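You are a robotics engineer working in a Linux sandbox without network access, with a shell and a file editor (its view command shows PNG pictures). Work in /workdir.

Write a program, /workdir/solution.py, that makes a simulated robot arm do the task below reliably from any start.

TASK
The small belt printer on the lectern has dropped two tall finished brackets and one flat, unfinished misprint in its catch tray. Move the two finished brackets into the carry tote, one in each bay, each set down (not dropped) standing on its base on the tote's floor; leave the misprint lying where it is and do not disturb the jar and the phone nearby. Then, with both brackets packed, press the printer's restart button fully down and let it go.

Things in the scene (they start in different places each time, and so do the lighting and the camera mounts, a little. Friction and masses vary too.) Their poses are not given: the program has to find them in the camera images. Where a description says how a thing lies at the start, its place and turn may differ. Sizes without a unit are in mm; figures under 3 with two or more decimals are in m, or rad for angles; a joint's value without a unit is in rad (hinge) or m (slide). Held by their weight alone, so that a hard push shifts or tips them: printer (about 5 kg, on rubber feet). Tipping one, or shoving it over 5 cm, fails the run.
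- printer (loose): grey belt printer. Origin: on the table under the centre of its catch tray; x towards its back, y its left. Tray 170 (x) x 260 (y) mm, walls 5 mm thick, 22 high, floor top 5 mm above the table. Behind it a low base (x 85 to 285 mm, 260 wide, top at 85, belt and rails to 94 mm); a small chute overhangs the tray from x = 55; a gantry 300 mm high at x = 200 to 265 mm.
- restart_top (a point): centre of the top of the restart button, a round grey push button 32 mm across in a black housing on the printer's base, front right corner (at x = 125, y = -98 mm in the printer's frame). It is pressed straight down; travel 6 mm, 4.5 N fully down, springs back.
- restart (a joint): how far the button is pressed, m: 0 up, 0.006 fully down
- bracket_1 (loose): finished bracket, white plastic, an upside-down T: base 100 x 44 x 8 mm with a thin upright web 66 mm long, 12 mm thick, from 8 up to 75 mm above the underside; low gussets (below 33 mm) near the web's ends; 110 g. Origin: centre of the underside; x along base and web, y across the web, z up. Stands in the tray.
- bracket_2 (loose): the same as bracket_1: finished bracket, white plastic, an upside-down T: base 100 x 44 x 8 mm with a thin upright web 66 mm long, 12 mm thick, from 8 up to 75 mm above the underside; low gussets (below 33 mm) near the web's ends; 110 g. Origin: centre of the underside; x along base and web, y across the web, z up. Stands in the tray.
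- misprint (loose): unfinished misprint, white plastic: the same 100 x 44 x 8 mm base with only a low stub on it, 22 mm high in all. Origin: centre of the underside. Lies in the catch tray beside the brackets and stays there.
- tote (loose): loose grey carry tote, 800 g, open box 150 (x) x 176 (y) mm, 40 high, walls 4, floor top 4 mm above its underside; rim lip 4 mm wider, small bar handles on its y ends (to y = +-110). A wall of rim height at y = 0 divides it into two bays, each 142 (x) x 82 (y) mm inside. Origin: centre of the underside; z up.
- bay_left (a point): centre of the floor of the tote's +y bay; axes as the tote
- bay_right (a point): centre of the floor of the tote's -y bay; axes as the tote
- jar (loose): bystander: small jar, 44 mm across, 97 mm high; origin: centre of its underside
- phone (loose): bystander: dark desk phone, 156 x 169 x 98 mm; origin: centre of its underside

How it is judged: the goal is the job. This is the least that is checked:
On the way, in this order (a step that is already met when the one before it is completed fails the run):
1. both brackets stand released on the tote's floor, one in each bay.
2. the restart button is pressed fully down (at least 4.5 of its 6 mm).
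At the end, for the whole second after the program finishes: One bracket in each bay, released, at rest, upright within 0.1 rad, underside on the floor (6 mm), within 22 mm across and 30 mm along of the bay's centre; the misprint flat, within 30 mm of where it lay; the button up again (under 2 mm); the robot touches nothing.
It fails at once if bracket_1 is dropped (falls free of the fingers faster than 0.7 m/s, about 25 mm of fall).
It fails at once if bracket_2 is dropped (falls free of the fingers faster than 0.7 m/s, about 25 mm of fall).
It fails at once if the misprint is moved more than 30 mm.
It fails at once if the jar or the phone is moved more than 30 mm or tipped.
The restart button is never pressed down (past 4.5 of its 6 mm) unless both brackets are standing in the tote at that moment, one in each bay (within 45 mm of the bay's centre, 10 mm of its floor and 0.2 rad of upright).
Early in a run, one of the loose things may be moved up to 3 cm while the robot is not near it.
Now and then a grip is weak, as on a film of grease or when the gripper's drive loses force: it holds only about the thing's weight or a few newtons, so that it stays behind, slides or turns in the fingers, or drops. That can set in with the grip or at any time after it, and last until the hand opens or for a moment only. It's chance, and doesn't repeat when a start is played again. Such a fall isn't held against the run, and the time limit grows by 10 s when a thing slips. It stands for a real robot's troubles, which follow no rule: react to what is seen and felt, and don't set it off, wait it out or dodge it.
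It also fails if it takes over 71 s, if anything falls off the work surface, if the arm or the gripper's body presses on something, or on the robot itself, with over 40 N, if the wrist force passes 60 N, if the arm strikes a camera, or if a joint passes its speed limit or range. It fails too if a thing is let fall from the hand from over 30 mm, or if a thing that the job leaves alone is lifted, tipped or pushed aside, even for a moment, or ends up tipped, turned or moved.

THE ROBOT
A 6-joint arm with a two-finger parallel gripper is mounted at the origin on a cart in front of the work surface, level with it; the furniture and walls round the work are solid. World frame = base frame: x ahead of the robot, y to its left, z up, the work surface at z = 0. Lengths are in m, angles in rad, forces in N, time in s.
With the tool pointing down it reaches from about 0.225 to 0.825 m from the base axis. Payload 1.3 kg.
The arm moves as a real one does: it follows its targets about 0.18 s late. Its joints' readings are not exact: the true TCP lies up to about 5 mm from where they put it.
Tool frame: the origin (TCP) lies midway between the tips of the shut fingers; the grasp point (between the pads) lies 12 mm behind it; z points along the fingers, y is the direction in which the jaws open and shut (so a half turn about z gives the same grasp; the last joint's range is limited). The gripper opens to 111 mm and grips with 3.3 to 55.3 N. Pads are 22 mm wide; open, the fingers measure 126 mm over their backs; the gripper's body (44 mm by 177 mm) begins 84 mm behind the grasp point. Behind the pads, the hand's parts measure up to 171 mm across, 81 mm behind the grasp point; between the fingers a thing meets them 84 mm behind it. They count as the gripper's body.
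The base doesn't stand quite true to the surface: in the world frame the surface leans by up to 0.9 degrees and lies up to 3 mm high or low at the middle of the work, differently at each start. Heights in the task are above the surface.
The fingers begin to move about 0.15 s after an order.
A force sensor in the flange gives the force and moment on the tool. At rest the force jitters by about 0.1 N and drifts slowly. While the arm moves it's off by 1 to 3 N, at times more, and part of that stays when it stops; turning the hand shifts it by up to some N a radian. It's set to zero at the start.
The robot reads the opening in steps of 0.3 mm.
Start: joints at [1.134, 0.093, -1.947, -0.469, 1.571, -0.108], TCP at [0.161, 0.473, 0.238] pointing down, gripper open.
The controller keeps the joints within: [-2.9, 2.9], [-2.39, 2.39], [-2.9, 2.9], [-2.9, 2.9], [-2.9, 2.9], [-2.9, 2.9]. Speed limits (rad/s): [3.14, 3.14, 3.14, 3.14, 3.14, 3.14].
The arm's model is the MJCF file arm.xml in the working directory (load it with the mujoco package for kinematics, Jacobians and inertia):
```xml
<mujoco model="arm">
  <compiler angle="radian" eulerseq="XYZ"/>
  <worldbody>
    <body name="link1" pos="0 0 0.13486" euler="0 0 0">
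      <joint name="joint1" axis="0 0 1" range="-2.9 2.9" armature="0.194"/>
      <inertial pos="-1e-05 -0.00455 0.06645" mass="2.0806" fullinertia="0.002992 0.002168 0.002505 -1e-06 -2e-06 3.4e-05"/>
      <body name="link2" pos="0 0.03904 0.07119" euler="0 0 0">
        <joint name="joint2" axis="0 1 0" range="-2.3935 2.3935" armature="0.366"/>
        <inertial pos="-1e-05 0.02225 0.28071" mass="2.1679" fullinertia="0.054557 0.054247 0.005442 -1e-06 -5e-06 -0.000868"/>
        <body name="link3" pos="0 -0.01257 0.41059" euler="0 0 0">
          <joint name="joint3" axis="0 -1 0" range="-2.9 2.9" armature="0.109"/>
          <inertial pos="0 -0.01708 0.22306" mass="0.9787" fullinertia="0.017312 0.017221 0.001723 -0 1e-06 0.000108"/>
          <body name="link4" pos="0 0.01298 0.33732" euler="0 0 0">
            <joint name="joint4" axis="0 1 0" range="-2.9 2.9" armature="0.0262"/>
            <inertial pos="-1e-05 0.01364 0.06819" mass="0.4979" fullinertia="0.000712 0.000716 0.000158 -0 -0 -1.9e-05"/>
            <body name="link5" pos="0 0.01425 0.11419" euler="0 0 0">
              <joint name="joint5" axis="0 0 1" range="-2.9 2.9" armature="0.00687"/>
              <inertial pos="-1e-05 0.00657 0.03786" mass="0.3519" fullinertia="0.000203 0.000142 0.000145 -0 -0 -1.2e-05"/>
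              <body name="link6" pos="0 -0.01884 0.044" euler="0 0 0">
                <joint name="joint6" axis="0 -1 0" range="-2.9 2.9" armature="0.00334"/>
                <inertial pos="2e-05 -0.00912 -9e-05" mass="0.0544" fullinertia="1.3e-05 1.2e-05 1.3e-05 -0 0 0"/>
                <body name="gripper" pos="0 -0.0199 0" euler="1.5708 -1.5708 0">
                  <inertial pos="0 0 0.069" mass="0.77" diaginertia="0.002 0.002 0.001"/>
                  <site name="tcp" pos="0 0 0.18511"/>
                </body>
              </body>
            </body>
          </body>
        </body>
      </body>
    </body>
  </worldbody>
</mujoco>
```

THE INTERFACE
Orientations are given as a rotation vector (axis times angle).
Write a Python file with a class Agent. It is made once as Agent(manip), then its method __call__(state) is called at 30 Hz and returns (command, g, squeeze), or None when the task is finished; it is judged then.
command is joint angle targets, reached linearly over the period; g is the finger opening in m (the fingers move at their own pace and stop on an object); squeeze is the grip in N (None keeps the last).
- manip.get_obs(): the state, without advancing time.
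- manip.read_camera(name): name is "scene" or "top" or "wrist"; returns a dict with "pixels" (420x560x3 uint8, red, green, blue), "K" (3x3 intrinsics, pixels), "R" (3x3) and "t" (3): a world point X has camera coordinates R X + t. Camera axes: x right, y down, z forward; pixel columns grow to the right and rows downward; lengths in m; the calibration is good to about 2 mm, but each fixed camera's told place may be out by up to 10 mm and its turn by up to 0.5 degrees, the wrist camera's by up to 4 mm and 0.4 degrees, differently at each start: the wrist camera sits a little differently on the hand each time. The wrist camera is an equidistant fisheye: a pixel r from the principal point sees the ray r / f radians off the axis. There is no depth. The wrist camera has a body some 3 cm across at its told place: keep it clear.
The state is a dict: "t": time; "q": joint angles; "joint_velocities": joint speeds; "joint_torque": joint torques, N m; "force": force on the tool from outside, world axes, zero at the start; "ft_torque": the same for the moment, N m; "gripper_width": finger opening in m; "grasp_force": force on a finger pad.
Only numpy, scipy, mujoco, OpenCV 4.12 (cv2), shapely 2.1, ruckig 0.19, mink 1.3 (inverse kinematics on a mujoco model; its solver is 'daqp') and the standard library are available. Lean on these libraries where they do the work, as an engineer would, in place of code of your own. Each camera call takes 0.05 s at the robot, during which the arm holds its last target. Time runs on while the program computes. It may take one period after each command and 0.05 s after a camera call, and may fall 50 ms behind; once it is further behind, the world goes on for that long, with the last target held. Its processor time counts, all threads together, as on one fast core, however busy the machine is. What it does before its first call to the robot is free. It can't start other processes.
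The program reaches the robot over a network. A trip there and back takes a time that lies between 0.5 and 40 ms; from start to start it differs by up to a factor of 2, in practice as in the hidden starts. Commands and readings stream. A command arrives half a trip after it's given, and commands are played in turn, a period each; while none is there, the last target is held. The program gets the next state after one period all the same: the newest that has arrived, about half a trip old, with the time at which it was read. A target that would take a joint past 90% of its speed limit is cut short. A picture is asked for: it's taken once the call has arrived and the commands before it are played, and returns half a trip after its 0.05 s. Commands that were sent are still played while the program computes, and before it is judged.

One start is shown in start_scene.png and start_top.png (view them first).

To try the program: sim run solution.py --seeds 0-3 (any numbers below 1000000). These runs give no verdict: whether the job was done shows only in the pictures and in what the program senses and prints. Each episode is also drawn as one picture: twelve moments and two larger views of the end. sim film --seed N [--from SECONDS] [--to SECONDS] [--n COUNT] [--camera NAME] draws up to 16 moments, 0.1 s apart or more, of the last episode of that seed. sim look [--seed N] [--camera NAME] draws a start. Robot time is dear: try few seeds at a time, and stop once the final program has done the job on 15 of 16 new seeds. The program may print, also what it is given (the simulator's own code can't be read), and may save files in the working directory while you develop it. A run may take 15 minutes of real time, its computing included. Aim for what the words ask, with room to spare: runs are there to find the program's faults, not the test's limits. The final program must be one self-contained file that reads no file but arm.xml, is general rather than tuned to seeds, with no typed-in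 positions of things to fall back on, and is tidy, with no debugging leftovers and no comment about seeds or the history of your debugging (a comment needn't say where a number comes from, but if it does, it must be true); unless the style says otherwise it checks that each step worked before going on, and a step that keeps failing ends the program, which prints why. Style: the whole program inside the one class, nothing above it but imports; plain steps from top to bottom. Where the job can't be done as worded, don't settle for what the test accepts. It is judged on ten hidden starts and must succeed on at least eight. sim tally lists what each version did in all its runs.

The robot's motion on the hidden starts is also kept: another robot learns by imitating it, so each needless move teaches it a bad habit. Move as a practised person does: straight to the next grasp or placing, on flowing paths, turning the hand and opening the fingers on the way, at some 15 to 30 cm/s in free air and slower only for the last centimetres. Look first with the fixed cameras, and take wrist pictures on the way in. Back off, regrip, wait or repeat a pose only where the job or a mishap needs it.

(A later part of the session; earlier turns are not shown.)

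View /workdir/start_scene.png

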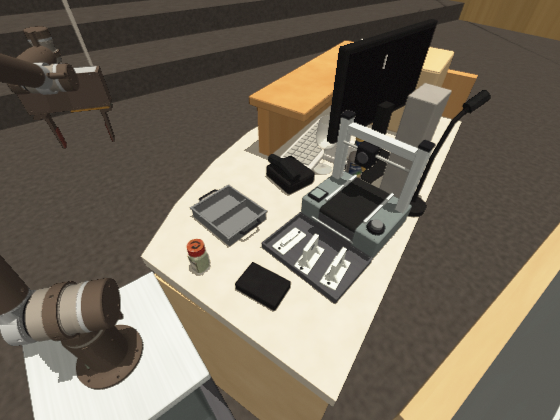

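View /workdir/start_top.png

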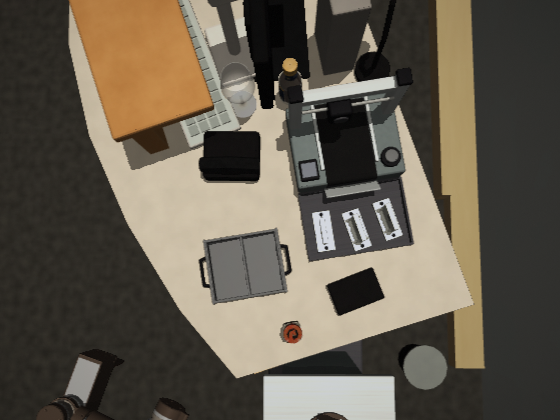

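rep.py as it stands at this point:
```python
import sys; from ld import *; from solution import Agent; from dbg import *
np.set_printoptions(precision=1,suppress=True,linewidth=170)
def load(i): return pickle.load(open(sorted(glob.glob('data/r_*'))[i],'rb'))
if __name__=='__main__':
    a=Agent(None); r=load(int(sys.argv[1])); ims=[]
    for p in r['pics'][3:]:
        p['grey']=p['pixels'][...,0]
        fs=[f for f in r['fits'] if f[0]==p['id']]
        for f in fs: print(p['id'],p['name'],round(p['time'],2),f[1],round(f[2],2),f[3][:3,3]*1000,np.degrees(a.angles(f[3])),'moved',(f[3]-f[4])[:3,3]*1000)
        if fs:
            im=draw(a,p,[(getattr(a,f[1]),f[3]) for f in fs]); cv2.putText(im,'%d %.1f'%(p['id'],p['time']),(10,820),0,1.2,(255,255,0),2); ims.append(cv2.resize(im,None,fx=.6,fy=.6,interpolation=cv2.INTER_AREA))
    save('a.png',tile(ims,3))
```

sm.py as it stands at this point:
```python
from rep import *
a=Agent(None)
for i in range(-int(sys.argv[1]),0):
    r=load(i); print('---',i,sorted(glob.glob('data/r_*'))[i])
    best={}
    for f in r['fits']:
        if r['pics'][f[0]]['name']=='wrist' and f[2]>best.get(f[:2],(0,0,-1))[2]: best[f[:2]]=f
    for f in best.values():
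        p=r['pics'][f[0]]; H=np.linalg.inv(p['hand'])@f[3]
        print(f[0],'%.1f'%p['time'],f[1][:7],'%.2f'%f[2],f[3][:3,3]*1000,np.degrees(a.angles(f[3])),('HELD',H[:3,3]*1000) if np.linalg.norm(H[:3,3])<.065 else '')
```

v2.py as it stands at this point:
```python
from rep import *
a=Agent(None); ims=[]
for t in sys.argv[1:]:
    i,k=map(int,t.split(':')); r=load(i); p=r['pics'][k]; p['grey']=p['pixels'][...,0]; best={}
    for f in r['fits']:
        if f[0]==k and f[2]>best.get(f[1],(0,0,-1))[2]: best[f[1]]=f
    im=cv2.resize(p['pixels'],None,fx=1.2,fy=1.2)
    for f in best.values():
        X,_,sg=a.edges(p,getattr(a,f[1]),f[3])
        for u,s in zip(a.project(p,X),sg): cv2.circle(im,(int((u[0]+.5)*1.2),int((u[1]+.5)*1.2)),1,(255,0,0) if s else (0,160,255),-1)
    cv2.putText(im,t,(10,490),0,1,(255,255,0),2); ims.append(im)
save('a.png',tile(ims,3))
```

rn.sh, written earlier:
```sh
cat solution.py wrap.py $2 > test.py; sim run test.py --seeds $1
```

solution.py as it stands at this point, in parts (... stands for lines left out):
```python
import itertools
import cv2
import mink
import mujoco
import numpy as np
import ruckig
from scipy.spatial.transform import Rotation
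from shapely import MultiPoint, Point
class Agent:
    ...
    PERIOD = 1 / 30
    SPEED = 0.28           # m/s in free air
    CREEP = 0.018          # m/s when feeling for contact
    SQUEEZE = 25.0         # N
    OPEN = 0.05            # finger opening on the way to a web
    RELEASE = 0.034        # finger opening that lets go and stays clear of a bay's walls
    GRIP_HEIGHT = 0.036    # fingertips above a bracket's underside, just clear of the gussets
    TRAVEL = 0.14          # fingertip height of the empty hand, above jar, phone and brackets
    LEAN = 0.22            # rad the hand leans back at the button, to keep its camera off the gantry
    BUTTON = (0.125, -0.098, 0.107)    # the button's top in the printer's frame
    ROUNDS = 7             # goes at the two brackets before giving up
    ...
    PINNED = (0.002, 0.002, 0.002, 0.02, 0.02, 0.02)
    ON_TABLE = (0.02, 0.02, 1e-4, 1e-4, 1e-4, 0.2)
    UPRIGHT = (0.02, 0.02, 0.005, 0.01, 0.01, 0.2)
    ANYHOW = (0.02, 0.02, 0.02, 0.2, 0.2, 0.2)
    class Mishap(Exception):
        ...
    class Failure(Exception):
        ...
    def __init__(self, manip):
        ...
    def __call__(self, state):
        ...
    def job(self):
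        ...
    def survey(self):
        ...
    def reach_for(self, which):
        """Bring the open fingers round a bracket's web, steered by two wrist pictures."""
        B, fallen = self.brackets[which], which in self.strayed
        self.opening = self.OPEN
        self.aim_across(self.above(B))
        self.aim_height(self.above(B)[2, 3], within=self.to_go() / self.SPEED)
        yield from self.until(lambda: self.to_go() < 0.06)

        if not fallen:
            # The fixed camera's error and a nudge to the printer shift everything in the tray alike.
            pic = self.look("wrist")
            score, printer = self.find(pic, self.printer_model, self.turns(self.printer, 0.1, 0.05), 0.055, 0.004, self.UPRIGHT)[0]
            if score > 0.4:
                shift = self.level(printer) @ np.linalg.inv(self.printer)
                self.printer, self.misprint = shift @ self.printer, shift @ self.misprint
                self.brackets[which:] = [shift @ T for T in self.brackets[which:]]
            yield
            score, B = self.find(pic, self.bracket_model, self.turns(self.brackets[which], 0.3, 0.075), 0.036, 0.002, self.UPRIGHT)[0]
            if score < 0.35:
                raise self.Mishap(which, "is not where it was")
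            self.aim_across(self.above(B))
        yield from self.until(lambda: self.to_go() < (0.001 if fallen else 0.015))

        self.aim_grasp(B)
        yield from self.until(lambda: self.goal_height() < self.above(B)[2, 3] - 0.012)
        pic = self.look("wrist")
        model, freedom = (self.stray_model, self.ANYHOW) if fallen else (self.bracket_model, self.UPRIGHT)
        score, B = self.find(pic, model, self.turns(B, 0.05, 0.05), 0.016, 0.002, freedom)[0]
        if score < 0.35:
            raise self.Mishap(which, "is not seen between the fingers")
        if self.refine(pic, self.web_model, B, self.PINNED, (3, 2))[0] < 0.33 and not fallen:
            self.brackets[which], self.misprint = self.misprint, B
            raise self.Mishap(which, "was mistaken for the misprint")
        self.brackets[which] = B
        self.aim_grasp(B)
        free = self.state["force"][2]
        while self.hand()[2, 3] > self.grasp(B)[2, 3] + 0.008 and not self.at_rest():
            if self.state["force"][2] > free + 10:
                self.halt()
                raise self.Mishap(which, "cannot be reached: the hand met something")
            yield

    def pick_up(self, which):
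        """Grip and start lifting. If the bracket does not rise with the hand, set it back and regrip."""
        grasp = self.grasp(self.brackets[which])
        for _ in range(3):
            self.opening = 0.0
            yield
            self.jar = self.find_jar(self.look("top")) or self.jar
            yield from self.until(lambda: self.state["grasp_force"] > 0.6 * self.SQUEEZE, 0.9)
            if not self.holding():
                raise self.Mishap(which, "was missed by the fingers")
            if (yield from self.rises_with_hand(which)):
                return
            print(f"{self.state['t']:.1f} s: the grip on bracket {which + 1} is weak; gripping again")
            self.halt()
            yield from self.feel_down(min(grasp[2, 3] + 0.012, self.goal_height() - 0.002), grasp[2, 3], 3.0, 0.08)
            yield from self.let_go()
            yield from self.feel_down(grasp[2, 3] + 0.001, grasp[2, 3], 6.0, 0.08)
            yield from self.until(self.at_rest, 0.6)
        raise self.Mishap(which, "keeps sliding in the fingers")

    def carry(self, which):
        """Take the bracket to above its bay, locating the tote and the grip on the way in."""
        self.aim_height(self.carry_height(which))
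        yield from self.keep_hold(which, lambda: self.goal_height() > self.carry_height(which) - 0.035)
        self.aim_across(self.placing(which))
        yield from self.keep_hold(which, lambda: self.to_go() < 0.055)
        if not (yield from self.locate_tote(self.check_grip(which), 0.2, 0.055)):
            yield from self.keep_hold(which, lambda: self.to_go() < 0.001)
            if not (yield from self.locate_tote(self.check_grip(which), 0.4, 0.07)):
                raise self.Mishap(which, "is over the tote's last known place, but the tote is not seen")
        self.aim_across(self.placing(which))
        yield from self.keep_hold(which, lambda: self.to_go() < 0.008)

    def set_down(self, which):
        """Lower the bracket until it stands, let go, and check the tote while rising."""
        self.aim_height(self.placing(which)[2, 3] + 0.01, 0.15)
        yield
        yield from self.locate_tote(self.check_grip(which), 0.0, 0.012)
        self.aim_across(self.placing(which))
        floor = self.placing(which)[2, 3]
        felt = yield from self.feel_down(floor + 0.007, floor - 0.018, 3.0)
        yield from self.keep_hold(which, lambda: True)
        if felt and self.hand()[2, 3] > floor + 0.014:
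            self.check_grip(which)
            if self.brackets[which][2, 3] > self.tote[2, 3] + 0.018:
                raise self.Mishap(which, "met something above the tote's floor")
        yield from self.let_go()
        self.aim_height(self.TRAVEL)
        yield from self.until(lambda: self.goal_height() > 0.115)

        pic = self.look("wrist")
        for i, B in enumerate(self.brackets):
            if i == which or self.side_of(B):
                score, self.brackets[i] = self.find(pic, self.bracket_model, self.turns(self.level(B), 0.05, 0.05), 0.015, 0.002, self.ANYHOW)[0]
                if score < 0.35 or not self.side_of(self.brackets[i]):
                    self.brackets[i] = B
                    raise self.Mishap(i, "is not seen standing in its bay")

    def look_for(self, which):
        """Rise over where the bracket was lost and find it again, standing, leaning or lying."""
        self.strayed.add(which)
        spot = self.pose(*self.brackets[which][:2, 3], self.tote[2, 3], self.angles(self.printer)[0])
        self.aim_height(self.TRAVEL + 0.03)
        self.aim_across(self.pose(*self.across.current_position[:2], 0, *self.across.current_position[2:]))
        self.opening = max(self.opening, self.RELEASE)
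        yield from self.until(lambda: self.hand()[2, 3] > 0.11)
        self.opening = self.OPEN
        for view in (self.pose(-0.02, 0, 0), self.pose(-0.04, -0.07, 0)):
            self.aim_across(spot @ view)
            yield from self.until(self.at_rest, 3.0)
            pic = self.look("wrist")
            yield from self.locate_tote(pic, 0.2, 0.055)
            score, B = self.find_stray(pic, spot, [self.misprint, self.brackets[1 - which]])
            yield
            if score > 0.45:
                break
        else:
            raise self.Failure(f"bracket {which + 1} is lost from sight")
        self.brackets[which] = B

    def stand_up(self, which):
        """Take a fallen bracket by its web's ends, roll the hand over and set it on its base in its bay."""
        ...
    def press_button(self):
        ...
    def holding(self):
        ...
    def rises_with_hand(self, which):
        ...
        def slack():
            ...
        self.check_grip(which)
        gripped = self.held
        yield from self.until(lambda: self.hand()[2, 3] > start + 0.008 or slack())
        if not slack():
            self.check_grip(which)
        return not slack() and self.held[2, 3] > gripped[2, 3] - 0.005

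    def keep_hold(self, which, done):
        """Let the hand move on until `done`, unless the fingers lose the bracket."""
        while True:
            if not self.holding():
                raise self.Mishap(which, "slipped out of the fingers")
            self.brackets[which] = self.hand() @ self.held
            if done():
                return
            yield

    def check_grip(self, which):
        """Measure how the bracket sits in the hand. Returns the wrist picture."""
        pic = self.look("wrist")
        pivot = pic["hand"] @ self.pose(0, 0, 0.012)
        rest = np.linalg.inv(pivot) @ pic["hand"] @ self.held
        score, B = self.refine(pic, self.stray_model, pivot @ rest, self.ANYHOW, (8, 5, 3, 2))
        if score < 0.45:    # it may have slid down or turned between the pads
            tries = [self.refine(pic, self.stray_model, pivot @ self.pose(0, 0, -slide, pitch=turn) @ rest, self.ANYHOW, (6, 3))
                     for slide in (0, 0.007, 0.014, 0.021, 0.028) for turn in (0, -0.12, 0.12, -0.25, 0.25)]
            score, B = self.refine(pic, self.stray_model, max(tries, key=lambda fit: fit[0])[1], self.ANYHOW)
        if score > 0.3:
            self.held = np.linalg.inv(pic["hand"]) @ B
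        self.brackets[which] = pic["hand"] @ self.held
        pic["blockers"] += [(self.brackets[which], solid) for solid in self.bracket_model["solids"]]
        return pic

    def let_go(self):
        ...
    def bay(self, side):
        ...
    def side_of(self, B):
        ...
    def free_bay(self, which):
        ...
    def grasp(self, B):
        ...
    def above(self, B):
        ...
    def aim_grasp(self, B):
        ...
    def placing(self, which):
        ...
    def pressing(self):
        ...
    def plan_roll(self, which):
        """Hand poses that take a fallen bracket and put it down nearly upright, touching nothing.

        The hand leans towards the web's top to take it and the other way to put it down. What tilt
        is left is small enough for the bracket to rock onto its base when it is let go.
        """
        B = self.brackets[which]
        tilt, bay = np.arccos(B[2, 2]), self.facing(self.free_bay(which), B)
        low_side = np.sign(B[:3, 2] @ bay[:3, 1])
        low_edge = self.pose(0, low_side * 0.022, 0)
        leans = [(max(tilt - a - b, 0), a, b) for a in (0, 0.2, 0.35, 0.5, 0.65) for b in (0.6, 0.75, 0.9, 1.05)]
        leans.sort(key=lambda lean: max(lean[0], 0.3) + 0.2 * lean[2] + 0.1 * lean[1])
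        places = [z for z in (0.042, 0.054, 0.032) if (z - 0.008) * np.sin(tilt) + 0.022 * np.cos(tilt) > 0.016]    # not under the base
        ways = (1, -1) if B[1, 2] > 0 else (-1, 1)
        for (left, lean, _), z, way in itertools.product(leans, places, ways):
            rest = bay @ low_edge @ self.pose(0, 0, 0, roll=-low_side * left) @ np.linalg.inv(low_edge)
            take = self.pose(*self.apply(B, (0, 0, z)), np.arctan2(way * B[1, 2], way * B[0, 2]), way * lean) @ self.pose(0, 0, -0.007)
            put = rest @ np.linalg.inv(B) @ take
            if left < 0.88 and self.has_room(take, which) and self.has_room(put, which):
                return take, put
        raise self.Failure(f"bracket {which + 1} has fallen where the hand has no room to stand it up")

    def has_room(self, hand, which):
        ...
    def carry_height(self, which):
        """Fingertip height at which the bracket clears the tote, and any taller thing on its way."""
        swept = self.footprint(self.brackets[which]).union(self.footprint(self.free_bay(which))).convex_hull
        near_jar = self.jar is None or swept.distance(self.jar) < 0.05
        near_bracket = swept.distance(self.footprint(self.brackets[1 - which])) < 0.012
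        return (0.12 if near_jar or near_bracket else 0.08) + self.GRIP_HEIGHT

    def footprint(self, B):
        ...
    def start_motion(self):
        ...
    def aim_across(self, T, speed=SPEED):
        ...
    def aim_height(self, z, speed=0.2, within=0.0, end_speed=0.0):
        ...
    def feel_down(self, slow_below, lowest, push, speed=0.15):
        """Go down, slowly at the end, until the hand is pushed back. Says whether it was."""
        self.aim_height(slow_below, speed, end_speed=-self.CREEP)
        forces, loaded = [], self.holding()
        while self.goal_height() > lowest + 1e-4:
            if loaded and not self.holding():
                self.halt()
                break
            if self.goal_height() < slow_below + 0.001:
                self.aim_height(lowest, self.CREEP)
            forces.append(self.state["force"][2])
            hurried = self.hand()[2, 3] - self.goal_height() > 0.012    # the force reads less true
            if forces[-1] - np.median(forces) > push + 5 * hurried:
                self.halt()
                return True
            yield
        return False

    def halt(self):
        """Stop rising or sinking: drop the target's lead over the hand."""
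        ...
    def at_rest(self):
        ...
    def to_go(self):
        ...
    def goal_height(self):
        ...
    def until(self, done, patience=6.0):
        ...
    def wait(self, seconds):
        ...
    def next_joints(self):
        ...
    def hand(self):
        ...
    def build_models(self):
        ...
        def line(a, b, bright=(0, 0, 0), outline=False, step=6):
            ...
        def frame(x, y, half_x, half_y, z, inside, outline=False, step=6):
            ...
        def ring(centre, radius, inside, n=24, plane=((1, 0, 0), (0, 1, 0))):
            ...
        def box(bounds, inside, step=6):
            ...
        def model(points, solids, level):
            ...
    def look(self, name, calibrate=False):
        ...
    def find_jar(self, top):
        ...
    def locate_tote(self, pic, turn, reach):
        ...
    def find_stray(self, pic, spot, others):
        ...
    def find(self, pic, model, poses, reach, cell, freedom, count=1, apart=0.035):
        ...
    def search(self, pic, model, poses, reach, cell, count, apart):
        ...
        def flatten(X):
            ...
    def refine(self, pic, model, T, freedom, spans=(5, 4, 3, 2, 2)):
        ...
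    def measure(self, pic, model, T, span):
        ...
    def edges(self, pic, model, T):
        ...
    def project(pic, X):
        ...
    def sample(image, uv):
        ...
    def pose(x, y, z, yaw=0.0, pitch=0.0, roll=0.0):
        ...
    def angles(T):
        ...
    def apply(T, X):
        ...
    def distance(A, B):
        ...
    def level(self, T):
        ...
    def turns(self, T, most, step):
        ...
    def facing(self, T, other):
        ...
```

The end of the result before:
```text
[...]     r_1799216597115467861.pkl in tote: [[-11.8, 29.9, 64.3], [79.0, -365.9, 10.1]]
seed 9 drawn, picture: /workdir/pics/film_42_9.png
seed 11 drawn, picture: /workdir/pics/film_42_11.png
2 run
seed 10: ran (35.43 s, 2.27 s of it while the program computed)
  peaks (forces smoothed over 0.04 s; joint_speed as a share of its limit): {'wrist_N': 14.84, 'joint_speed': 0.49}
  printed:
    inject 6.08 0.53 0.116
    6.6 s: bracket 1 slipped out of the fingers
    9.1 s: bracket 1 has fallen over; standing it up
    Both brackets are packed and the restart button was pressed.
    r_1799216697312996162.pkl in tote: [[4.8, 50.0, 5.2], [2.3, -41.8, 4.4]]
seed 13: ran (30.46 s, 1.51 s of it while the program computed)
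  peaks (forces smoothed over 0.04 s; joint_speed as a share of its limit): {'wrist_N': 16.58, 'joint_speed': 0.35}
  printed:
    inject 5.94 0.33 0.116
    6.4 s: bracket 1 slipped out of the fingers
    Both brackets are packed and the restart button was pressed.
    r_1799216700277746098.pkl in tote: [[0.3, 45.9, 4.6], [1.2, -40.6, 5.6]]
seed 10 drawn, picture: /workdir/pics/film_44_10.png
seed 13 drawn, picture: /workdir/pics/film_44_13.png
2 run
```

```bash
cd /workdir; python -c "
from rep import *
a=Agent(None)
r=load(-4); L=r['log']
for l in L[(L[:,0]>4.4)&(L[:,0]<6)][::1]: print('%.2f'%l[0],l[1:7]*1000,l[7:10],'%.1f %.1f'%(l[10]*1000,l[11]))
print(np.degrees(a.angles(np.linalg.inv(r['tote'])@r['brackets'][0])), len(r['pics']))
"; python sm.py 3 | sed -n '1,45p'
```

View /workdir/pics/film_44_10.png

```text
4.42 [523.9  80.   38.9 524.8  79.2  39.7] [-1.3  2.   0.3] 28.9 0.0
4.45 [523.9  80.   38.9 524.7  79.4  39.6] [-1.5  2.2  0.3] 23.8 0.0
4.48 [523.9  80.   38.9 524.5  79.6  39.5] [-1.3  2.3  0.5] 18.5 0.0
4.52 [523.9  80.   38.9 524.4  79.7  39.4] [-1.3  2.1  0.3] 13.1 0.0
4.55 [523.9  80.   39.  524.4  79.9  39.5] [-1.3  2.2  0.2] 11.9 25.0
4.58 [523.9  80.   39.2 524.4  79.9  39.4] [-1.2  1.7  0.3] 11.9 25.0
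4.62 [523.9  80.   39.9 524.4  79.9  39.4] [-1.1  1.9  0.7] 11.9 25.0
4.65 [523.9  80.   41.3 524.4  79.9  39.4] [-1.1  1.8  0.6] 11.9 25.0
4.68 [523.9  80.   43.6 524.4  79.9  39.4] [-0.8  1.9  0.6] 11.9 25.0
4.72 [523.9  80.   46.8 524.4  80.   39.4] [-1.2  2.   0.8] 11.9 18.7
4.80 [523.9  80.   39.2 524.1  80.1  39.3] [-0.8  2.2  0.9] 11.9 1.9
4.83 [523.9  80.   39.  523.5  80.4  38.8] [-1.3  2.4  0.4] 11.9 1.7
4.87 [523.9  80.   38.4 522.5  80.8  38.3] [-1.5  1.9  0.3] 11.9 1.7
4.90 [523.9  80.   37.7 522.5  80.9  38.4] [-1.9  2.3  0.1] 11.9 1.6
4.93 [523.9  80.   37.1 522.7  80.9  38.5] [-1.1  2.1  0.4] 11.9 1.6
4.97 [523.9  80.   36.5 522.6  80.9  38.5] [-1.4  1.9  0.5] 11.9 1.6
5.00 [523.9  80.   35.9 522.8  80.9  38.5] [-1.5  1.7  0. ] 11.9 1.6
5.03 [523.9  80.   35.3 523.1  80.8  38.8] [-1.6  1.8  0. ] 12.5 0.0
5.07 [523.9  80.   34.7 523.8  80.6  39.3] [-2.3  2.2  0.7] 15.5 0.0
5.10 [523.9  80.   34.1 524.5  80.4  39.8] [-2.6  1.9  0.8] 19.7 0.0
5.13 [523.9  80.   33.6 524.8  80.2  39.7] [-2.1  2.3  0.7] 24.1 0.0
5.17 [523.9  80.   33.2 524.8  80.2  39. ] [-1.5  2.1  0.6] 28.9 0.0
5.20 [523.9  80.   33.3 524.5  80.   38.2] [-1.7  2.2  0.2] 31.6 0.0
5.23 [523.9  80.   34.  524.4  80.   37.3] [-1.7  2.3  0. ] 32.8 0.0
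5.27 [523.9  80.   35.2 524.3  80.   36.6] [-1.2  2.1  0.6] 33.4 0.0
5.30 [523.9  80.   36.7 524.2  79.9  35.9] [-1.8  2.3  0.2] 33.7 0.0
5.33 [523.9  80.   38.2 524.1  79.9  35.4] [-2.1  2.2 -0.4] 34.0 0.0
5.37 [523.9  80.   39.6 523.9  80.   35.2] [-2.1  2.3  0.1] 34.0 0.0
5.40 [523.9  80.   40.5 524.   80.   35.4] [-1.9  2.2  0.5] 34.0 0.0
5.43 [523.9  80.   40.9 524.3  80.   35.6] [-1.8  2.   0.8] 34.0 0.0
5.47 [523.9  80.   40.7 523.9  79.9  35.3] [-1.9  2.2  0. ] 34.0 0.0
5.50 [523.9  80.   40.2 523.1  79.9  34.7] [-1.3  2.3  0.1] 34.0 0.0
5.53 [523.9  80.   39.6 522.2  79.9  34.2] [-1.6  2.8  0.2] 34.0 0.0
5.57 [523.9  80.   39.  521.8  79.8  34.4] [-1.8  2.2 -0.3] 34.0 0.0
5.60 [523.9  80.   38.4 522.1  79.9  35.1] [-1.6  1.9  0.4] 34.0 0.0
5.63 [523.9  80.   37.8 522.2  79.8  35.7] [-1.7  2.2  0.7] 34.0 0.0
5.67 [523.9  80.   37.2 522.1  79.9  35.9] [-1.7  2.4  0.5] 34.0 0.0
5.70 [523.9  80.   36.6 522.1  79.9  35.9] [-1.7  1.9  0.4] 34.0 0.0
5.73 [523.9  80.   36.  522.1  79.8  35.9] [-1.6  2.1  0.2] 34.0 0.0
5.77 [523.9  80.   35.4 522.1  79.8  35.9] [-1.5  1.9  0.3] 34.0 0.0
5.86 [523.9  80.   34.8 522.2  79.9  36. ] [-1.3  1.6  0.5] 34.0 0.0
5.89 [523.9  80.   34.2 522.7  79.9  36.3] [-1.3  1.6  0.6] 33.7 0.0
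5.92 [523.9  80.   33.6 523.1  79.9  36.6] [-1.   2.2  0.6] 31.3 0.0
5.96 [523.9  80.   33.  523.4  79.9  36.8] [-1.3  1.9  0.4] 27.4 0.0
5.99 [523.9  80.   32.4 523.7  79.9  37. ] [-1.5  2.   0.2] 22.9 0.0
[-178.9   -1.9  139.1] 16
--- -3 data/r_1799216644388190965.pkl
3 2.7 printer 0.64 [451.1 -22.5  -4.1] [11.3 -0.1 -0.1] 
3 2.7 bracket 0.63 [431.3 -30.6   8.1] [15.3 -0.  -0.1] 
4 3.2 bracket 0.69 [431.  -29.4   7.9] [15.4 -0.1 -0.2] 
4 3.2 web_mod 0.54 [430.9 -29.3   7.8] [15.4 -0.1 -0.1] 
6 4.6 stray_m 0.74 [430.4 -31.2   7.9] [15.1 -0.3 -0.3] ('HELD', array([ -2.5,  -0.9, -37.7]))
7 4.9 stray_m 0.76 [424.4 -28.1  17.1] [15.1  0.5  0.4] ('HELD', array([ -2.5,  -0.9, -37.7]))
8 6.7 stray_m 0.62 [489.6 252.  116. ] [10.7 -0.2 -0.3] ('HELD', array([ -2.8,  -0.8, -40.6]))
8 6.7 tote_mo 0.54 [536.8 317.1  -0.4] [10.1 -0.   0.3] 
9 7.1 stray_m 0.28 [512.8 348.   85.1] [11.2 -5.2  2.4] 
9 7.1 tote_mo 0.65 [535.9 316.8  -1.2] [10.1 -0.  -0.2] 
10 11.4 tote_mo 0.64 [535.  312.5  -1.5] [10.8 -0.1 -0.4] 
10 11.4 stray_m 0.63 [529.3 343.7   2. ] [10.5  0.   0.1] 
11 14.4 printer 0.61 [452.8 -22.9   2.8] [11.5  0.  -0.1] 
11 14.4 bracket 0.65 [ 446.6 -116.3    0.5] [13.6 -0.1 -0.1] 
12 15.0 bracket 0.71 [ 448.6 -111.2    8.3] [13.7 -0.1 -0.2] 
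12 15.0 web_mod 0.54 [ 448.5 -111.2    8.3] [13.7 -0.1 -0.2] 
14 16.4 stray_m 0.74 [ 447.7 -112.4    8.2] [13.5 -0.2 -0.4] ('HELD', array([ -2.6,  -0.9, -37.8]))
15 16.7 stray_m 0.76 [ 440.9 -109.9   20.5] [13.6  0.9  0.3] ('HELD', array([ -2.6,  -0.9, -37.7]))
16 18.3 stray_m 0.32 [525.1 175.2  89.8] [13.  -9.4 -0.3] ('HELD', array([  6.7,   0.4, -28.1]))
16 18.3 tote_mo 0.42 [536.8 314.1  -3.1] [10.6 -0.1  0.2] 
17 18.7 stray_m 0.38 [518.7 242.3  70.9] [10.9 14.5  0.2] ('HELD', array([-19. ,  -0.9, -47.4]))
17 18.7 tote_mo 0.59 [535.4 312.   -0.8] [10.9 -0.1  0.2] 
18 20.6 bracket 0.71 [528.4 344.6   4.4] [10.4 -0.1  0.8] 
19 21.9 tote_mo 0.58 [535.5 312.1  -0.4] [10.8 -0.1  0.1] 
19 21.9 stray_m 0.66 [518.1 263.7  20.9] [11.7 22.1  0.2] 
20 24.3 stray_m 0.59 [518.3 264.   22.3] [11.6 22.   0.2] 
20 24.3 web_mod 0.49 [518.2 264.1  22.5] [11.7 22.   0.3] 
22 26.1 stray_m 0.65 [517.8 263.2  22.7] [11.7 21.9  0.3] ('HELD', array([ -1.8,  -0.8, -37.5]))
23 26.5 stray_m 0.64 [511.9 260.2  36.8] [11.2 23.  -0.1] ('HELD', array([ -1.7,  -0.7, -37.8]))
24 26.5 stray_m 0.65 [514.1 261.2  47.5] [11.2 22.6 -0. ] ('HELD', array([ -1.7,  -0.7, -37.8]))
24 26.5 tote_mo 0.57 [536.5 311.7  -0.9] [10.8 -0.1  0.1] 
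25 27.3 stray_m 0.70 [537.1 267.2  82.6] [11.2  8.3  0.1] ('HELD', array([ -1.9,  -0.8, -37.3]))
25 27.3 tote_mo 0.59 [535.8 311.9  -1. ] [10.8 -0.2  0. ] 
26 29.6 bracket 0.65 [546.1 271.6   3.4] [11.4 -0.2  0. ] 
27 31.3 panel_m 0.55 [452.1 -22.1   0.6] [11.6  0.2 -0.1] 
--- -2 data/r_1799216697312996162.pkl
3 2.9 printer 0.87 [522.2 -62.2 -10.7] [-7.2 -0.   0. ] 
3 2.9 bracket 0.76 [516.4  25.3   4.5] [-11.    0.1  -0.1] 
4 3.4 bracket 0.67 [517.7  27.1   5.8] [-10.9   0.1   0.3] 
4 3.4 web_mod 0.52 [517.6  27.    5.8] [-10.8   0.2   0.7] 
6 4.9 stray_m 0.63 [517.5  30.2   6.1] [-10.9   0.5   2. ] ('HELD', array([ -1.5,   3.9, -36.2]))
7 5.2 stray_m 0.73 [510.2  31.3  18. ] [-10.8   0.9   0.8] ('HELD', array([ -1.2,   3.9, -35.9]))
8 6.5 stray_m 0.29 [467.8 231.3  81.8] [13.   6.4 -0.7] ('HELD', array([ -6.6,   1.1, -37.9]))
8 6.5 tote_mo 0.58 [475.6 266.4   1.5] [20.7 -0.   0.2]
```

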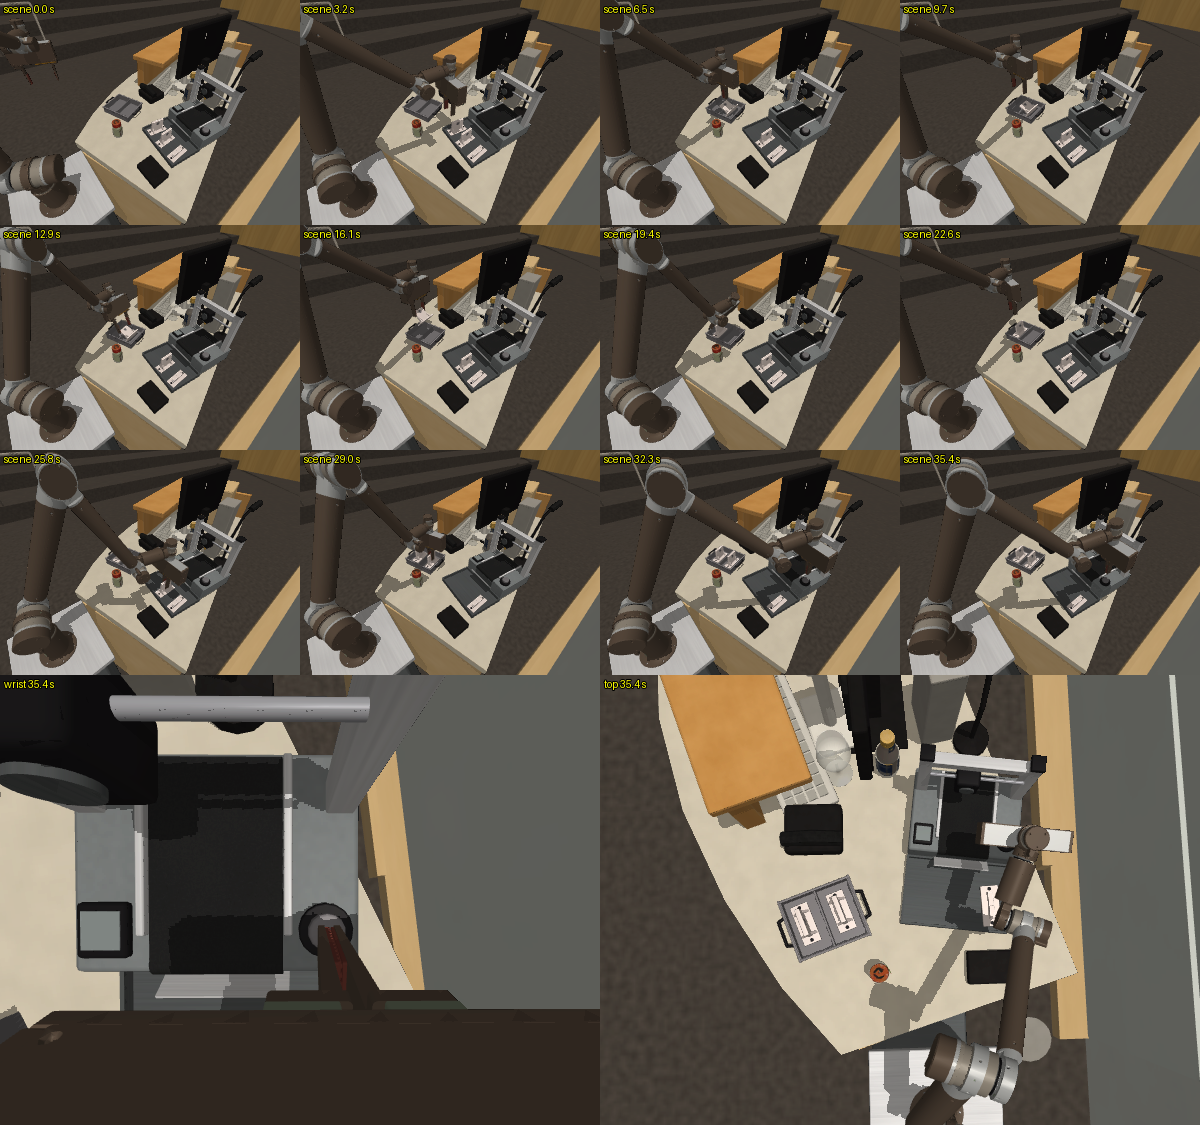

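```bash
cd /workdir; python v2.py -3:15 -3:16 -3:17 -3:8 -3:9 -3:18; python -c "
from rep import *
r=load(-3); L=r['log']
for l in L[(L[:,0]>17)&(L[:,0]<20.5)][::3]: print('%.2f'%l[0],l[1:7]*1000,l[7:10],'%.1f %.1f'%(l[10]*1000,l[11]))
print()
for l in L[(L[:,0]>6.6)&(L[:,0]<10)][::3]: print('%.2f'%l[0],l[1:7]*1000,l[7:10],'%.1f %.1f'%(l[10]*1000,l[11]))"
```

View /workdir/a.png

```text
17.02 [ 451.5  -99.   116.   443.6 -109.4   94.9] [-2.2 -3.7 -2.9] 11.9 25.0
17.12 [ 455.6  -83.   116.   445.1 -106.1  104.1] [-1.4 -3.2 -2.4] 11.9 25.0
17.23 [461.3 -60.2 116.  448.3 -97.8 109.4] [-3.5 -3.7 -2.3] 11.9 25.0
17.32 [468.  -33.7 116.  453.2 -82.9 112. ] [-2.  -4.3 -3.6] 11.9 25.0
17.43 [474.9  -6.5 116.  458.5 -61.8 113.3] [-2.8 -4.5 -2.2] 11.9 25.0
17.52 [481.8  20.6 116.  465.8 -37.1 116.3] [-2.4 -4.2 -3. ] 11.9 25.0
17.62 [488.6  47.8 116.  472.6 -10.8 117. ] [-2.1 -3.1 -1.9] 11.9 25.0
17.73 [495.5  74.9 116.  479.3  15.8 117.1] [-4.1  0.4  2.1] 11.9 25.0
17.82 [502.4 102.  116.  479.1  26.8 113.3] [-19.5 -17.5   4.4] 11.9 25.1
17.93 [509.2 129.2 116.  487.   64.6 112.2] [-10.6  -5.3  -2.7] 11.9 25.0
18.02 [516.1 156.3 116.  494.1  91.3 112. ] [-8.2 -5.9 -2.1] 11.9 25.0
18.12 [523.  183.5 116.  501.2 119.  112. ] [-10.2  -7.4  -2.3] 11.9 25.0
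18.23 [529.8 210.5 116.  508.1 146.6 111.8] [-8.8 -5.5 -1.8] 11.9 25.0
18.39 [536.  235.2 116.  524.2 198.7 117.8] [-1.8 -2.  -1.9] 11.9 25.0
18.49 [540.1 254.5 116.  525.6 221.6 117. ] [-3.3 -1.9 -2.8] 11.9 25.0
18.59 [543.1 266.7 116.  532.1 234.9 117. ] [-1.4 -1.5 -2.1] 11.9 25.0
18.75 [546.  272.1 115.  538.5 258.7 117. ] [-1.8 -2.6 -2. ] 11.9 25.0
18.85 [547.  273.  108.2 538.7 272.7 116.7] [-3.4 -0.9 -2.1] 11.9 25.0
18.95 [547.4 272.8  94.7 543.  272.8 114.5] [-2.  -1.2 -1.5] 11.9 25.0
19.05 [547.7 272.6  79.8 548.3 272.  108.7] [-1.7 -2.2 -1.5] 11.9 25.0
19.15 [548.1 272.5  67.5 552.7 272.1  99.7] [-3.5 -2.9 -0.6] 11.9 25.0
19.25 [548.4 272.3  62.1 553.7 268.9  84.6] [-3.1 -4.  -3.4] 11.9 25.0
19.35 [548.8 272.1  60.3 553.3 270.2  72.8] [-2.5 -1.6 -1.9] 11.9 25.0
19.45 [549.1 271.9  58.5 552.8 271.3  66. ] [-2.3 -2.1 -1.6] 11.9 25.0
19.55 [549.3 271.8  56.7 552.7 271.7  62.8] [-3.1 -2.8 -2.5] 11.9 25.0
19.65 [549.3 271.8  54.9 552.7 272.   60.9] [-2.7 -2.6 -2.2] 11.9 25.0
19.75 [549.3 271.8  53.1 552.6 271.5  59. ] [-2.4 -2.4 -1.4] 11.9 25.0
19.85 [549.3 271.8  58.4 552.8 271.7  58.4] [-3.7 -2.8  2.2] 11.9 25.0
19.95 [549.3 271.8  58.4 552.9 272.   58.3] [-3.3 -2.9  3. ] 11.9 25.0
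20.05 [549.3 271.8  58.4 551.  272.   56.1] [-1.  -1.7 -0.7] 14.3 0.0
20.15 [549.3 271.8  58.7 548.1 272.2  53.7] [-1.9 -2.2 -0.9] 27.7 0.0
20.25 [549.3 271.8  63.  547.2 272.   52.7] [-2.7 -2.4 -2. ] 33.4 0.0
20.35 [549.3 271.8  75.7 547.7 271.9  55.5] [-2.3 -2.3 -1.6] 34.0 0.0
20.45 [549.3 271.8  94.5 547.1 271.5  61. ] [-1.9 -2.3 -1.4] 34.0 0.0

6.62 [501.7 294.2 156.  486.6 233.  155.3] [-1.8 -1.8 -3.3] 11.9 25.0
6.78 [507.  318.3 156.  495.8 276.1 155.3] [-1.9 -2.5 -2.8] 11.9 25.0
6.88 [512.7 336.4 156.  496.3 301.  155.2] [-2.6 -1.9 -2.4] 11.9 25.0
6.97 [520.7 349.3 156.  500.3 319.6 154.9] [-3.4 -2.2 -1.4] 12.2 1.1
7.08 [528.2 357.3 156.  507.5 335.4 156. ] [-1.9 -2.6 -1.9] 13.4 0.0
7.24 [531.4 360.5 155.  517.6 356.8 155.8] [-2.  -1.4 -2.2] 7.2 0.0
7.34 [531.2 360.6 148.2 522.6 361.2 155.8] [-2.1 -2.8 -0.6] 0.9 0.0
7.44 [530.9 360.4 134.7 526.8 362.1 154.3] [-2.4 -2.2 -0.4] 0.6 0.0
7.54 [530.9 360.4 119.7 528.8 362.9 147.7] [-2.8 -2.4 -1.4] 0.6 0.0
7.64 [530.9 360.4 104.7 531.8 364.6 139.3] [-2.5 -2.2  0.1] 0.6 0.0
7.74 [530.9 360.4  89.7 531.1 364.2 123.8] [-2.1 -2.3 -0.9] 0.6 0.0
7.84 [530.9 360.4  74.8 531.4 364.4 109.4] [-1.4 -1.8 -1.8] 0.6 0.0
7.94 [530.9 360.4  60.9 531.4 364.4  94.3] [-2.4 -1.6 -1.3] 0.6 0.0
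8.04 [530.9 360.4  52.9 531.4 364.4  79.4] [-1.6 -2.1 -1.4] 0.6 0.0
8.14 [530.9 360.4  50.3 531.  364.2  66. ] [-2.5 -1.8 -1. ] 0.6 0.0
8.24 [530.9 360.4  48.7 530.4 363.7  57.2] [-1.3 -2.  -1.4] 0.6 0.0
8.34 [530.9 360.4  46.9 530.9 362.5  52.8] [-2.3 -2.5 -1.1] 0.6 0.0
8.44 [530.9 360.4  45.1 531.1 361.7  50.2] [-2.5 -2.5 -1.6] 0.6 0.0
8.54 [530.9 360.4  43.3 531.2 361.1  47.9] [-3.  -2.9 -0.6] 0.6 0.0
8.64 [530.9 360.4  41.5 531.1 360.7  45.8] [-2.7 -1.6 -0.9] 0.6 0.0
8.74 [530.9 360.4  39.7 531.1 360.5  43.8] [-2.5 -1.5 -0.7] 0.6 0.0
8.84 [530.9 360.4  37.9 531.  360.5  41.9] [-1.9 -1.9 -0.9] 0.6 0.0
8.94 [530.9 360.4  36.1 531.  360.4  40. ] [-2.1 -2.1 -1.4] 0.6 0.0
9.04 [530.9 360.4  34.3 531.  360.4  38.2] [-2.4 -2.8 -1.6] 0.6 0.0
9.14 [530.9 360.4  32.5 530.9 360.4  36.4] [-2.7 -2.2 -0.4] 0.6 0.0
9.24 [530.9 360.4  30.7 530.9 360.4  34.6] [-2.2 -2.4 -0.5] 0.6 0.0
9.34 [530.9 360.4  28.9 530.9 360.4  32.8] [-2.5 -1.8 -1.1] 0.6 0.0
9.44 [530.9 360.4  27.1 530.9 360.4  30.9] [-2.6 -2.7 -1.3] 0.6 0.0
9.54 [530.9 360.4  25.5 530.9 360.4  29.2] [-2.2 -2.7 -1. ] 0.6 0.0
9.64 [530.9 360.4  25.9 530.9 360.4  27.4] [-2.7 -2.3 -0.7] 0.6 0.0
9.74 [530.9 360.4  31.1 530.8 360.3  26. ] [-2.2 -2.1 -0.6] 0.6 0.0
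9.84 [530.9 360.4  44.9 530.9 360.8  26.3] [-2.6 -1.7  0. ] 6.9 0.2
9.94 [530.9 360.4  64.1 528.5 361.7  27.5] [-1.4  1.7 -1.1] 21.5 1.6
```

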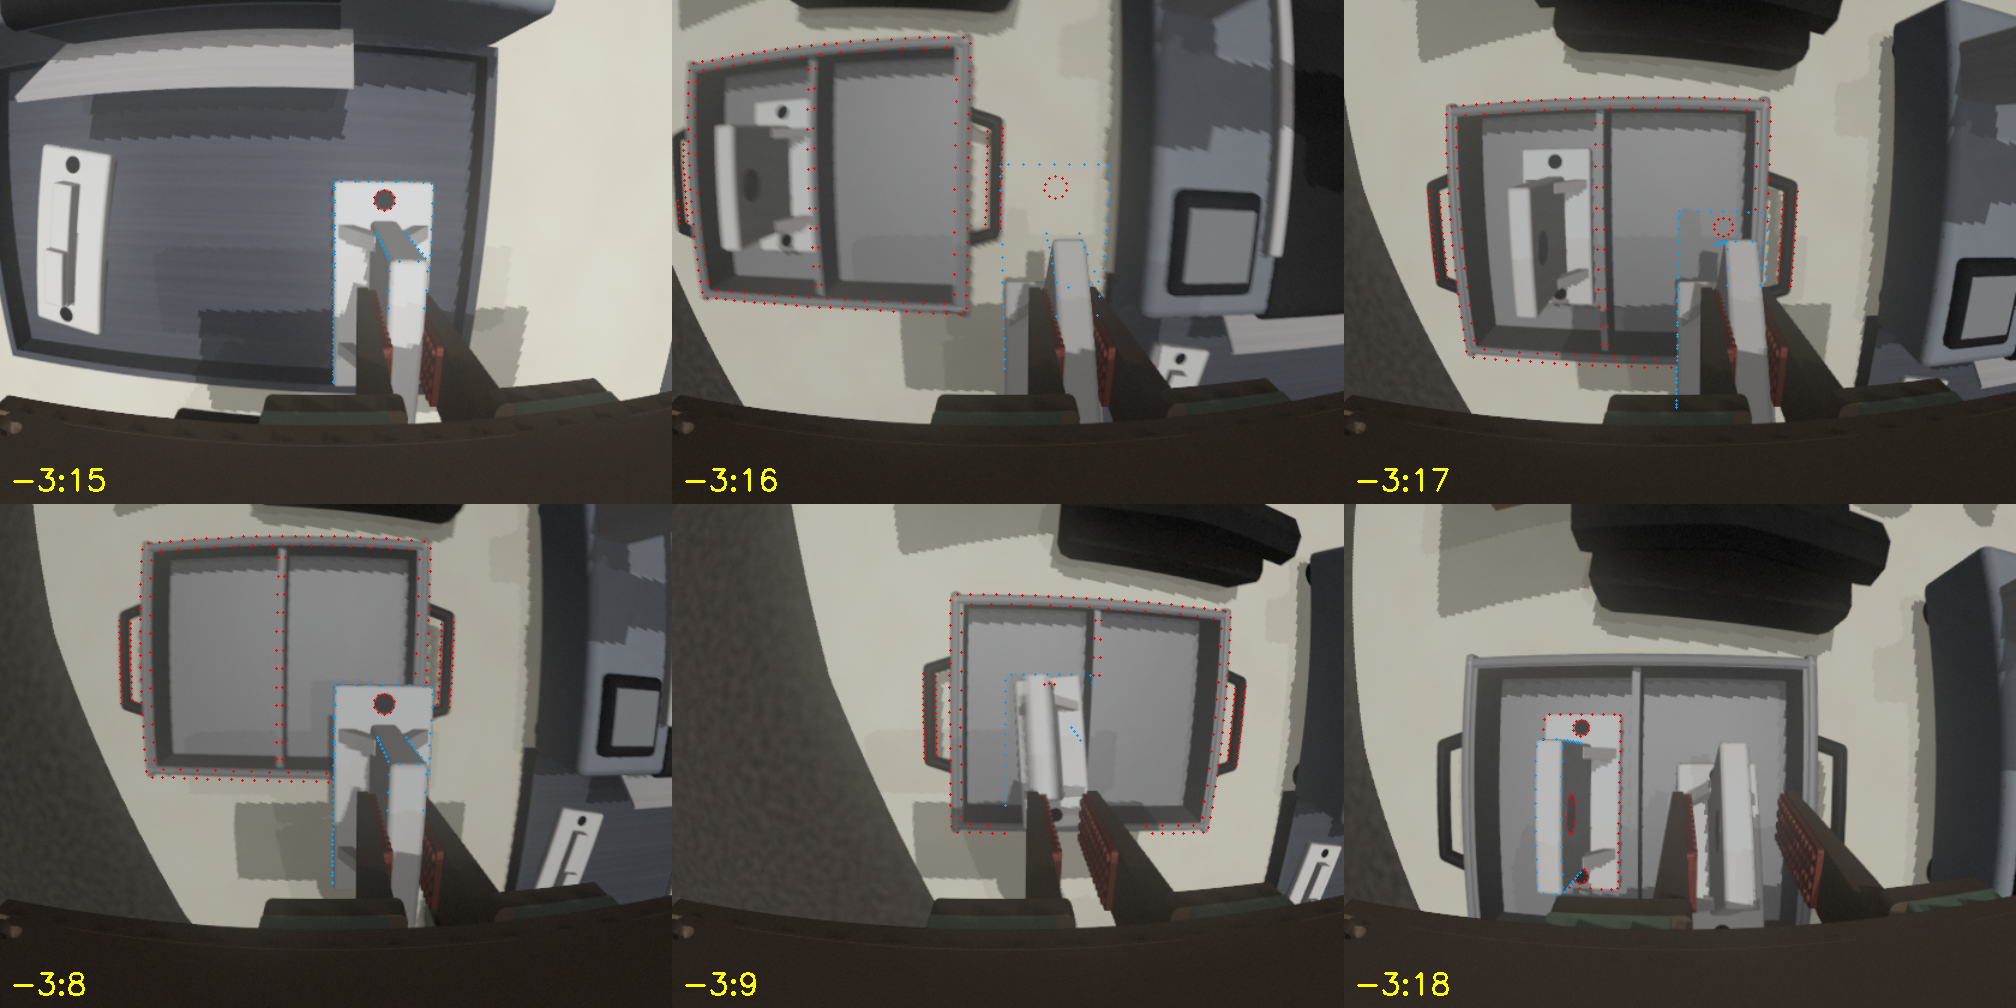

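```bash
cd /workdir; python - <<'E'
s=open('solution.py').read()
def rep(a,b):
    global s
    assert s.count(a)==1,(s.count(a),a); s=s.replace(a,b)
rep('''        near_jar = self.jar is None or swept.distance(self.jar) < 0.05
        near_bracket = swept.distance(self.footprint(self.brackets[1 - which])) < 0.012
        return (0.12 if near_jar or near_bracket else 0.08) + self.GRIP_HEIGHT
''','''        printer = MultiPoint(self.apply(self.printer, [(x, y, 0) for x in (0.085, 0.285) for y in (-0.13, 0.13)])[:, :2]).convex_hull
        clear = (self.jar is not None and swept.distance(self.jar) > 0.05 and swept.distance(printer) > 0.025
                 and swept.distance(self.footprint(self.brackets[1 - which])) > 0.012)
        return (0.08 if clear else 0.125) + self.GRIP_HEIGHT
''')
rep('''        self.aim_across(self.placing(which))
        yield from self.keep_hold(which, lambda: self.to_go() < 0.008)''','''        self.aim_across(self.placing(which))
        yield from self.keep_hold(which, lambda: self.to_go() < 0.008)''')
rep('''        floor = self.placing(which)[2, 3]
''','''        floor = self.placing(which)[2, 3]
        self.require_hold(which)
''')
rep("        yield from self.keep_hold(which, lambda: True)\n","        self.require_hold(which)\n")
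i=s.index("    def keep_hold"); j=s.index("    def check_grip")
s=s[:i]+'''    def require_hold(self, which):
        if not self.holding():
            raise self.Mishap(which, "slipped out of the fingers")
        self.brackets[which] = self.hand() @ self.held

    def keep_hold(self, which, done):
        """Let the hand move on until `done`, unless the fingers lose the bracket."""
        self.require_hold(which)
        while not done():
            yield
            self.require_hold(which)

'''+s[j:]
rep("if score < 0.45:    # it may","if score < 0.5:    # it may")
rep("for turn in (0, -0.12, 0.12, -0.25, 0.25)]","for turn in np.arange(-0.6, 0.61, 0.12)]")
rep("if score > 0.3:\n            self.held","if score > 0.42:\n            self.held")
i=s.index("        self.aim_height(slow_below, speed"); j=s.index("    def halt")
s=s[:i]+'''        forces, loaded = [], self.holding()
        while self.goal_height() > lowest + 1e-4:
            if self.goal_height() > slow_below + 0.001:
                self.aim_height(slow_below, speed, end_speed=-self.CREEP)
            else:
                self.aim_height(lowest, self.CREEP)
            yield
            forces.append(self.state["force"][2])
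            hurried = self.hand()[2, 3] - self.goal_height() > 0.012    # the force reads less true
            pushed = forces[-1] - np.median(forces) > push + 5 * hurried
            if pushed or loaded and not self.holding():
                self.halt()
                return pushed
        self.aim_height(lowest, self.CREEP)
        return False

'''+s[j:]
rep('''"""Go down, slowly at the end, until the hand is pushed back. Says whether it was."""''','''"""Go down, slowly at the end, until the hand is pushed back or loses its load. True if pushed."""''')
rep("min(grasp[2, 3] + 0.012, self.goal_height() - 0.002)","grasp[2, 3] + 0.012")
rep("grasp[2, 3] + 0.001, grasp[2, 3], 6.0","grasp[2, 3] + 0.003, grasp[2, 3], 6.0")
rep("(0.042, 0.054, 0.032)","(0.042, 0.054, 0.032, 0.064)")
rep("0.075), 0.036,","0.075), 0.04,")
rep('''        self.brackets[which] = B
        self.aim_grasp(B)
''','''        self.brackets[which] = B
        if not fallen:
            self.printer[2, 3] = B[2, 3] - 0.005    # this close view gives the truest height
        self.aim_grasp(B)
''')
open('solution.py','w').write(s)
E
python - <<'E'
import sys; sys.path.insert(0,'/workdir')
import os; os.chdir('/workdir')
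from rep import *
a=Agent(None); r=load(-3)
def grey(p): p['grey']=cv2.GaussianBlur(cv2.cvtColor(p["pixels"], cv2.COLOR_RGB2GRAY).astype(np.float32), (0, 0), 0.7); return p
for k in (16,17):
    p=grey(r['pics'][k]); p['blockers']=p['blockers'][:3]; a.look=lambda n:p; a.brackets=[0,0]; a.held=a.pose(-.0026,-.0009,-.0377); a.check_grip(0); print(a.held[:3,3]*1000,np.degrees(a.angles(a.held)))
E
sh rn.sh 9,14-20 | grep -v drawn
```

```text
[-36.5  -0.3 -23.3] [-1.5 35.3 -1.4]
[-33.8  -0.6 -38.6] [-0.8 29.1 -0.1]
seed 9: ran (25.16 s, 0.35 s of it while the program computed)
  peaks (forces smoothed over 0.04 s; joint_speed as a share of its limit): {'wrist_N': 13.49, 'joint_speed': 0.27}
  printed:
    4.7 s: the grip on bracket 1 is weak; gripping again
    Both brackets are packed and the restart button was pressed.
    r_1799216854609460526.pkl in tote: [[2.8, 45.4, 4.4], [2.1, -42.7, 3.8]]
seed 14: ran (22.44 s, 0.33 s of it while the program computed)
  peaks (forces smoothed over 0.04 s; joint_speed as a share of its limit): {'wrist_N': 14.17, 'joint_speed': 0.24}
  printed:
    Both brackets are packed and the restart button was pressed.
    r_1799216826782030598.pkl in tote: [[2.8, 42.1, 7.6], [3.5, -42.2, 7.9]]
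seed 15: ran (24.67 s, 0.68 s of it while the program computed)
  peaks (forces smoothed over 0.04 s; joint_speed as a share of its limit): {'wrist_N': 15.03, 'joint_speed': 0.23}
  printed:
    16.5 s: bracket 2 met something above the tote's floor
    Both brackets are packed and the restart button was pressed.
    r_1799216858232569878.pkl in tote: [[4.2, 46.4, 6.2], [1.4, -41.1, 4.8]]
seed 16: ran (21.82 s, 0.45 s of it while the program computed)
  peaks (forces smoothed over 0.04 s; joint_speed as a share of its limit): {'wrist_N': 15.69, 'joint_speed': 0.25}
  printed:
    Both brackets are packed and the restart button was pressed.
    r_1799216833344370998.pkl in tote: [[0.9, 43.8, 5.1], [2.0, -44.0, 5.9]]
seed 17: ran (21.43 s, 0.41 s of it while the program computed)
  peaks (forces smoothed over 0.04 s; joint_speed as a share of its limit): {'wrist_N': 16.05, 'joint_speed': 0.22}
  printed:
    Both brackets are packed and the restart button was pressed.
    r_1799216867084160505.pkl in tote: [[3.0, 44.9, 4.3], [3.2, -43.1, 4.3]]
seed 18: ran (22.29 s, 0.32 s of it while the program computed)
  peaks (forces smoothed over 0.04 s; joint_speed as a share of its limit): {'wrist_N': 16.58, 'joint_speed': 0.26}
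  printed:
    Both brackets are packed and the restart button was pressed.
    r_1799216880551449183.pkl in tote: [[-0.7, 46.3, 5.0], [2.6, -41.0, 4.4]]
seed 19: ran (44.14 s, 10.3 s of it while the program computed)
  peaks (forces smoothed over 0.04 s; joint_speed as a share of its limit): {'wrist_N': 6.61, 'joint_speed': 0.24}
  printed:
    10.2 s: bracket 2 was mistaken for the misprint
    15.7 s: bracket 2 was missed by the fingers
    21.5 s: bracket 2 was missed by the fingers
    27.5 s: bracket 2 was missed by the fingers
    33.3 s: bracket 2 was missed by the fingers
    39.3 s: bracket 2 was missed by the fingers
    Stopped at 42.7 s: bracket 2 is still not packed after the mishaps above
    r_1799216939923820449.pkl in tote: [[-3.0, 48.7, 11.8], [55.6, -266.1, 5.7]]
seed 20: ran (21.37 s, 0.35 s of it while the program computed)
  peaks (forces smoothed over 0.04 s; joint_speed as a share of its limit): {'wrist_N': 13.76, 'joint_speed': 0.26}
  printed:
    11.4 s: the grip on bracket 2 is weak; gripping again
    Both brackets are packed and the restart button was pressed.
    r_1799216898194118789.pkl in tote: [[5.7, 44.2, 4.9], [4.2, -42.1, 6.0]]
8 run
```

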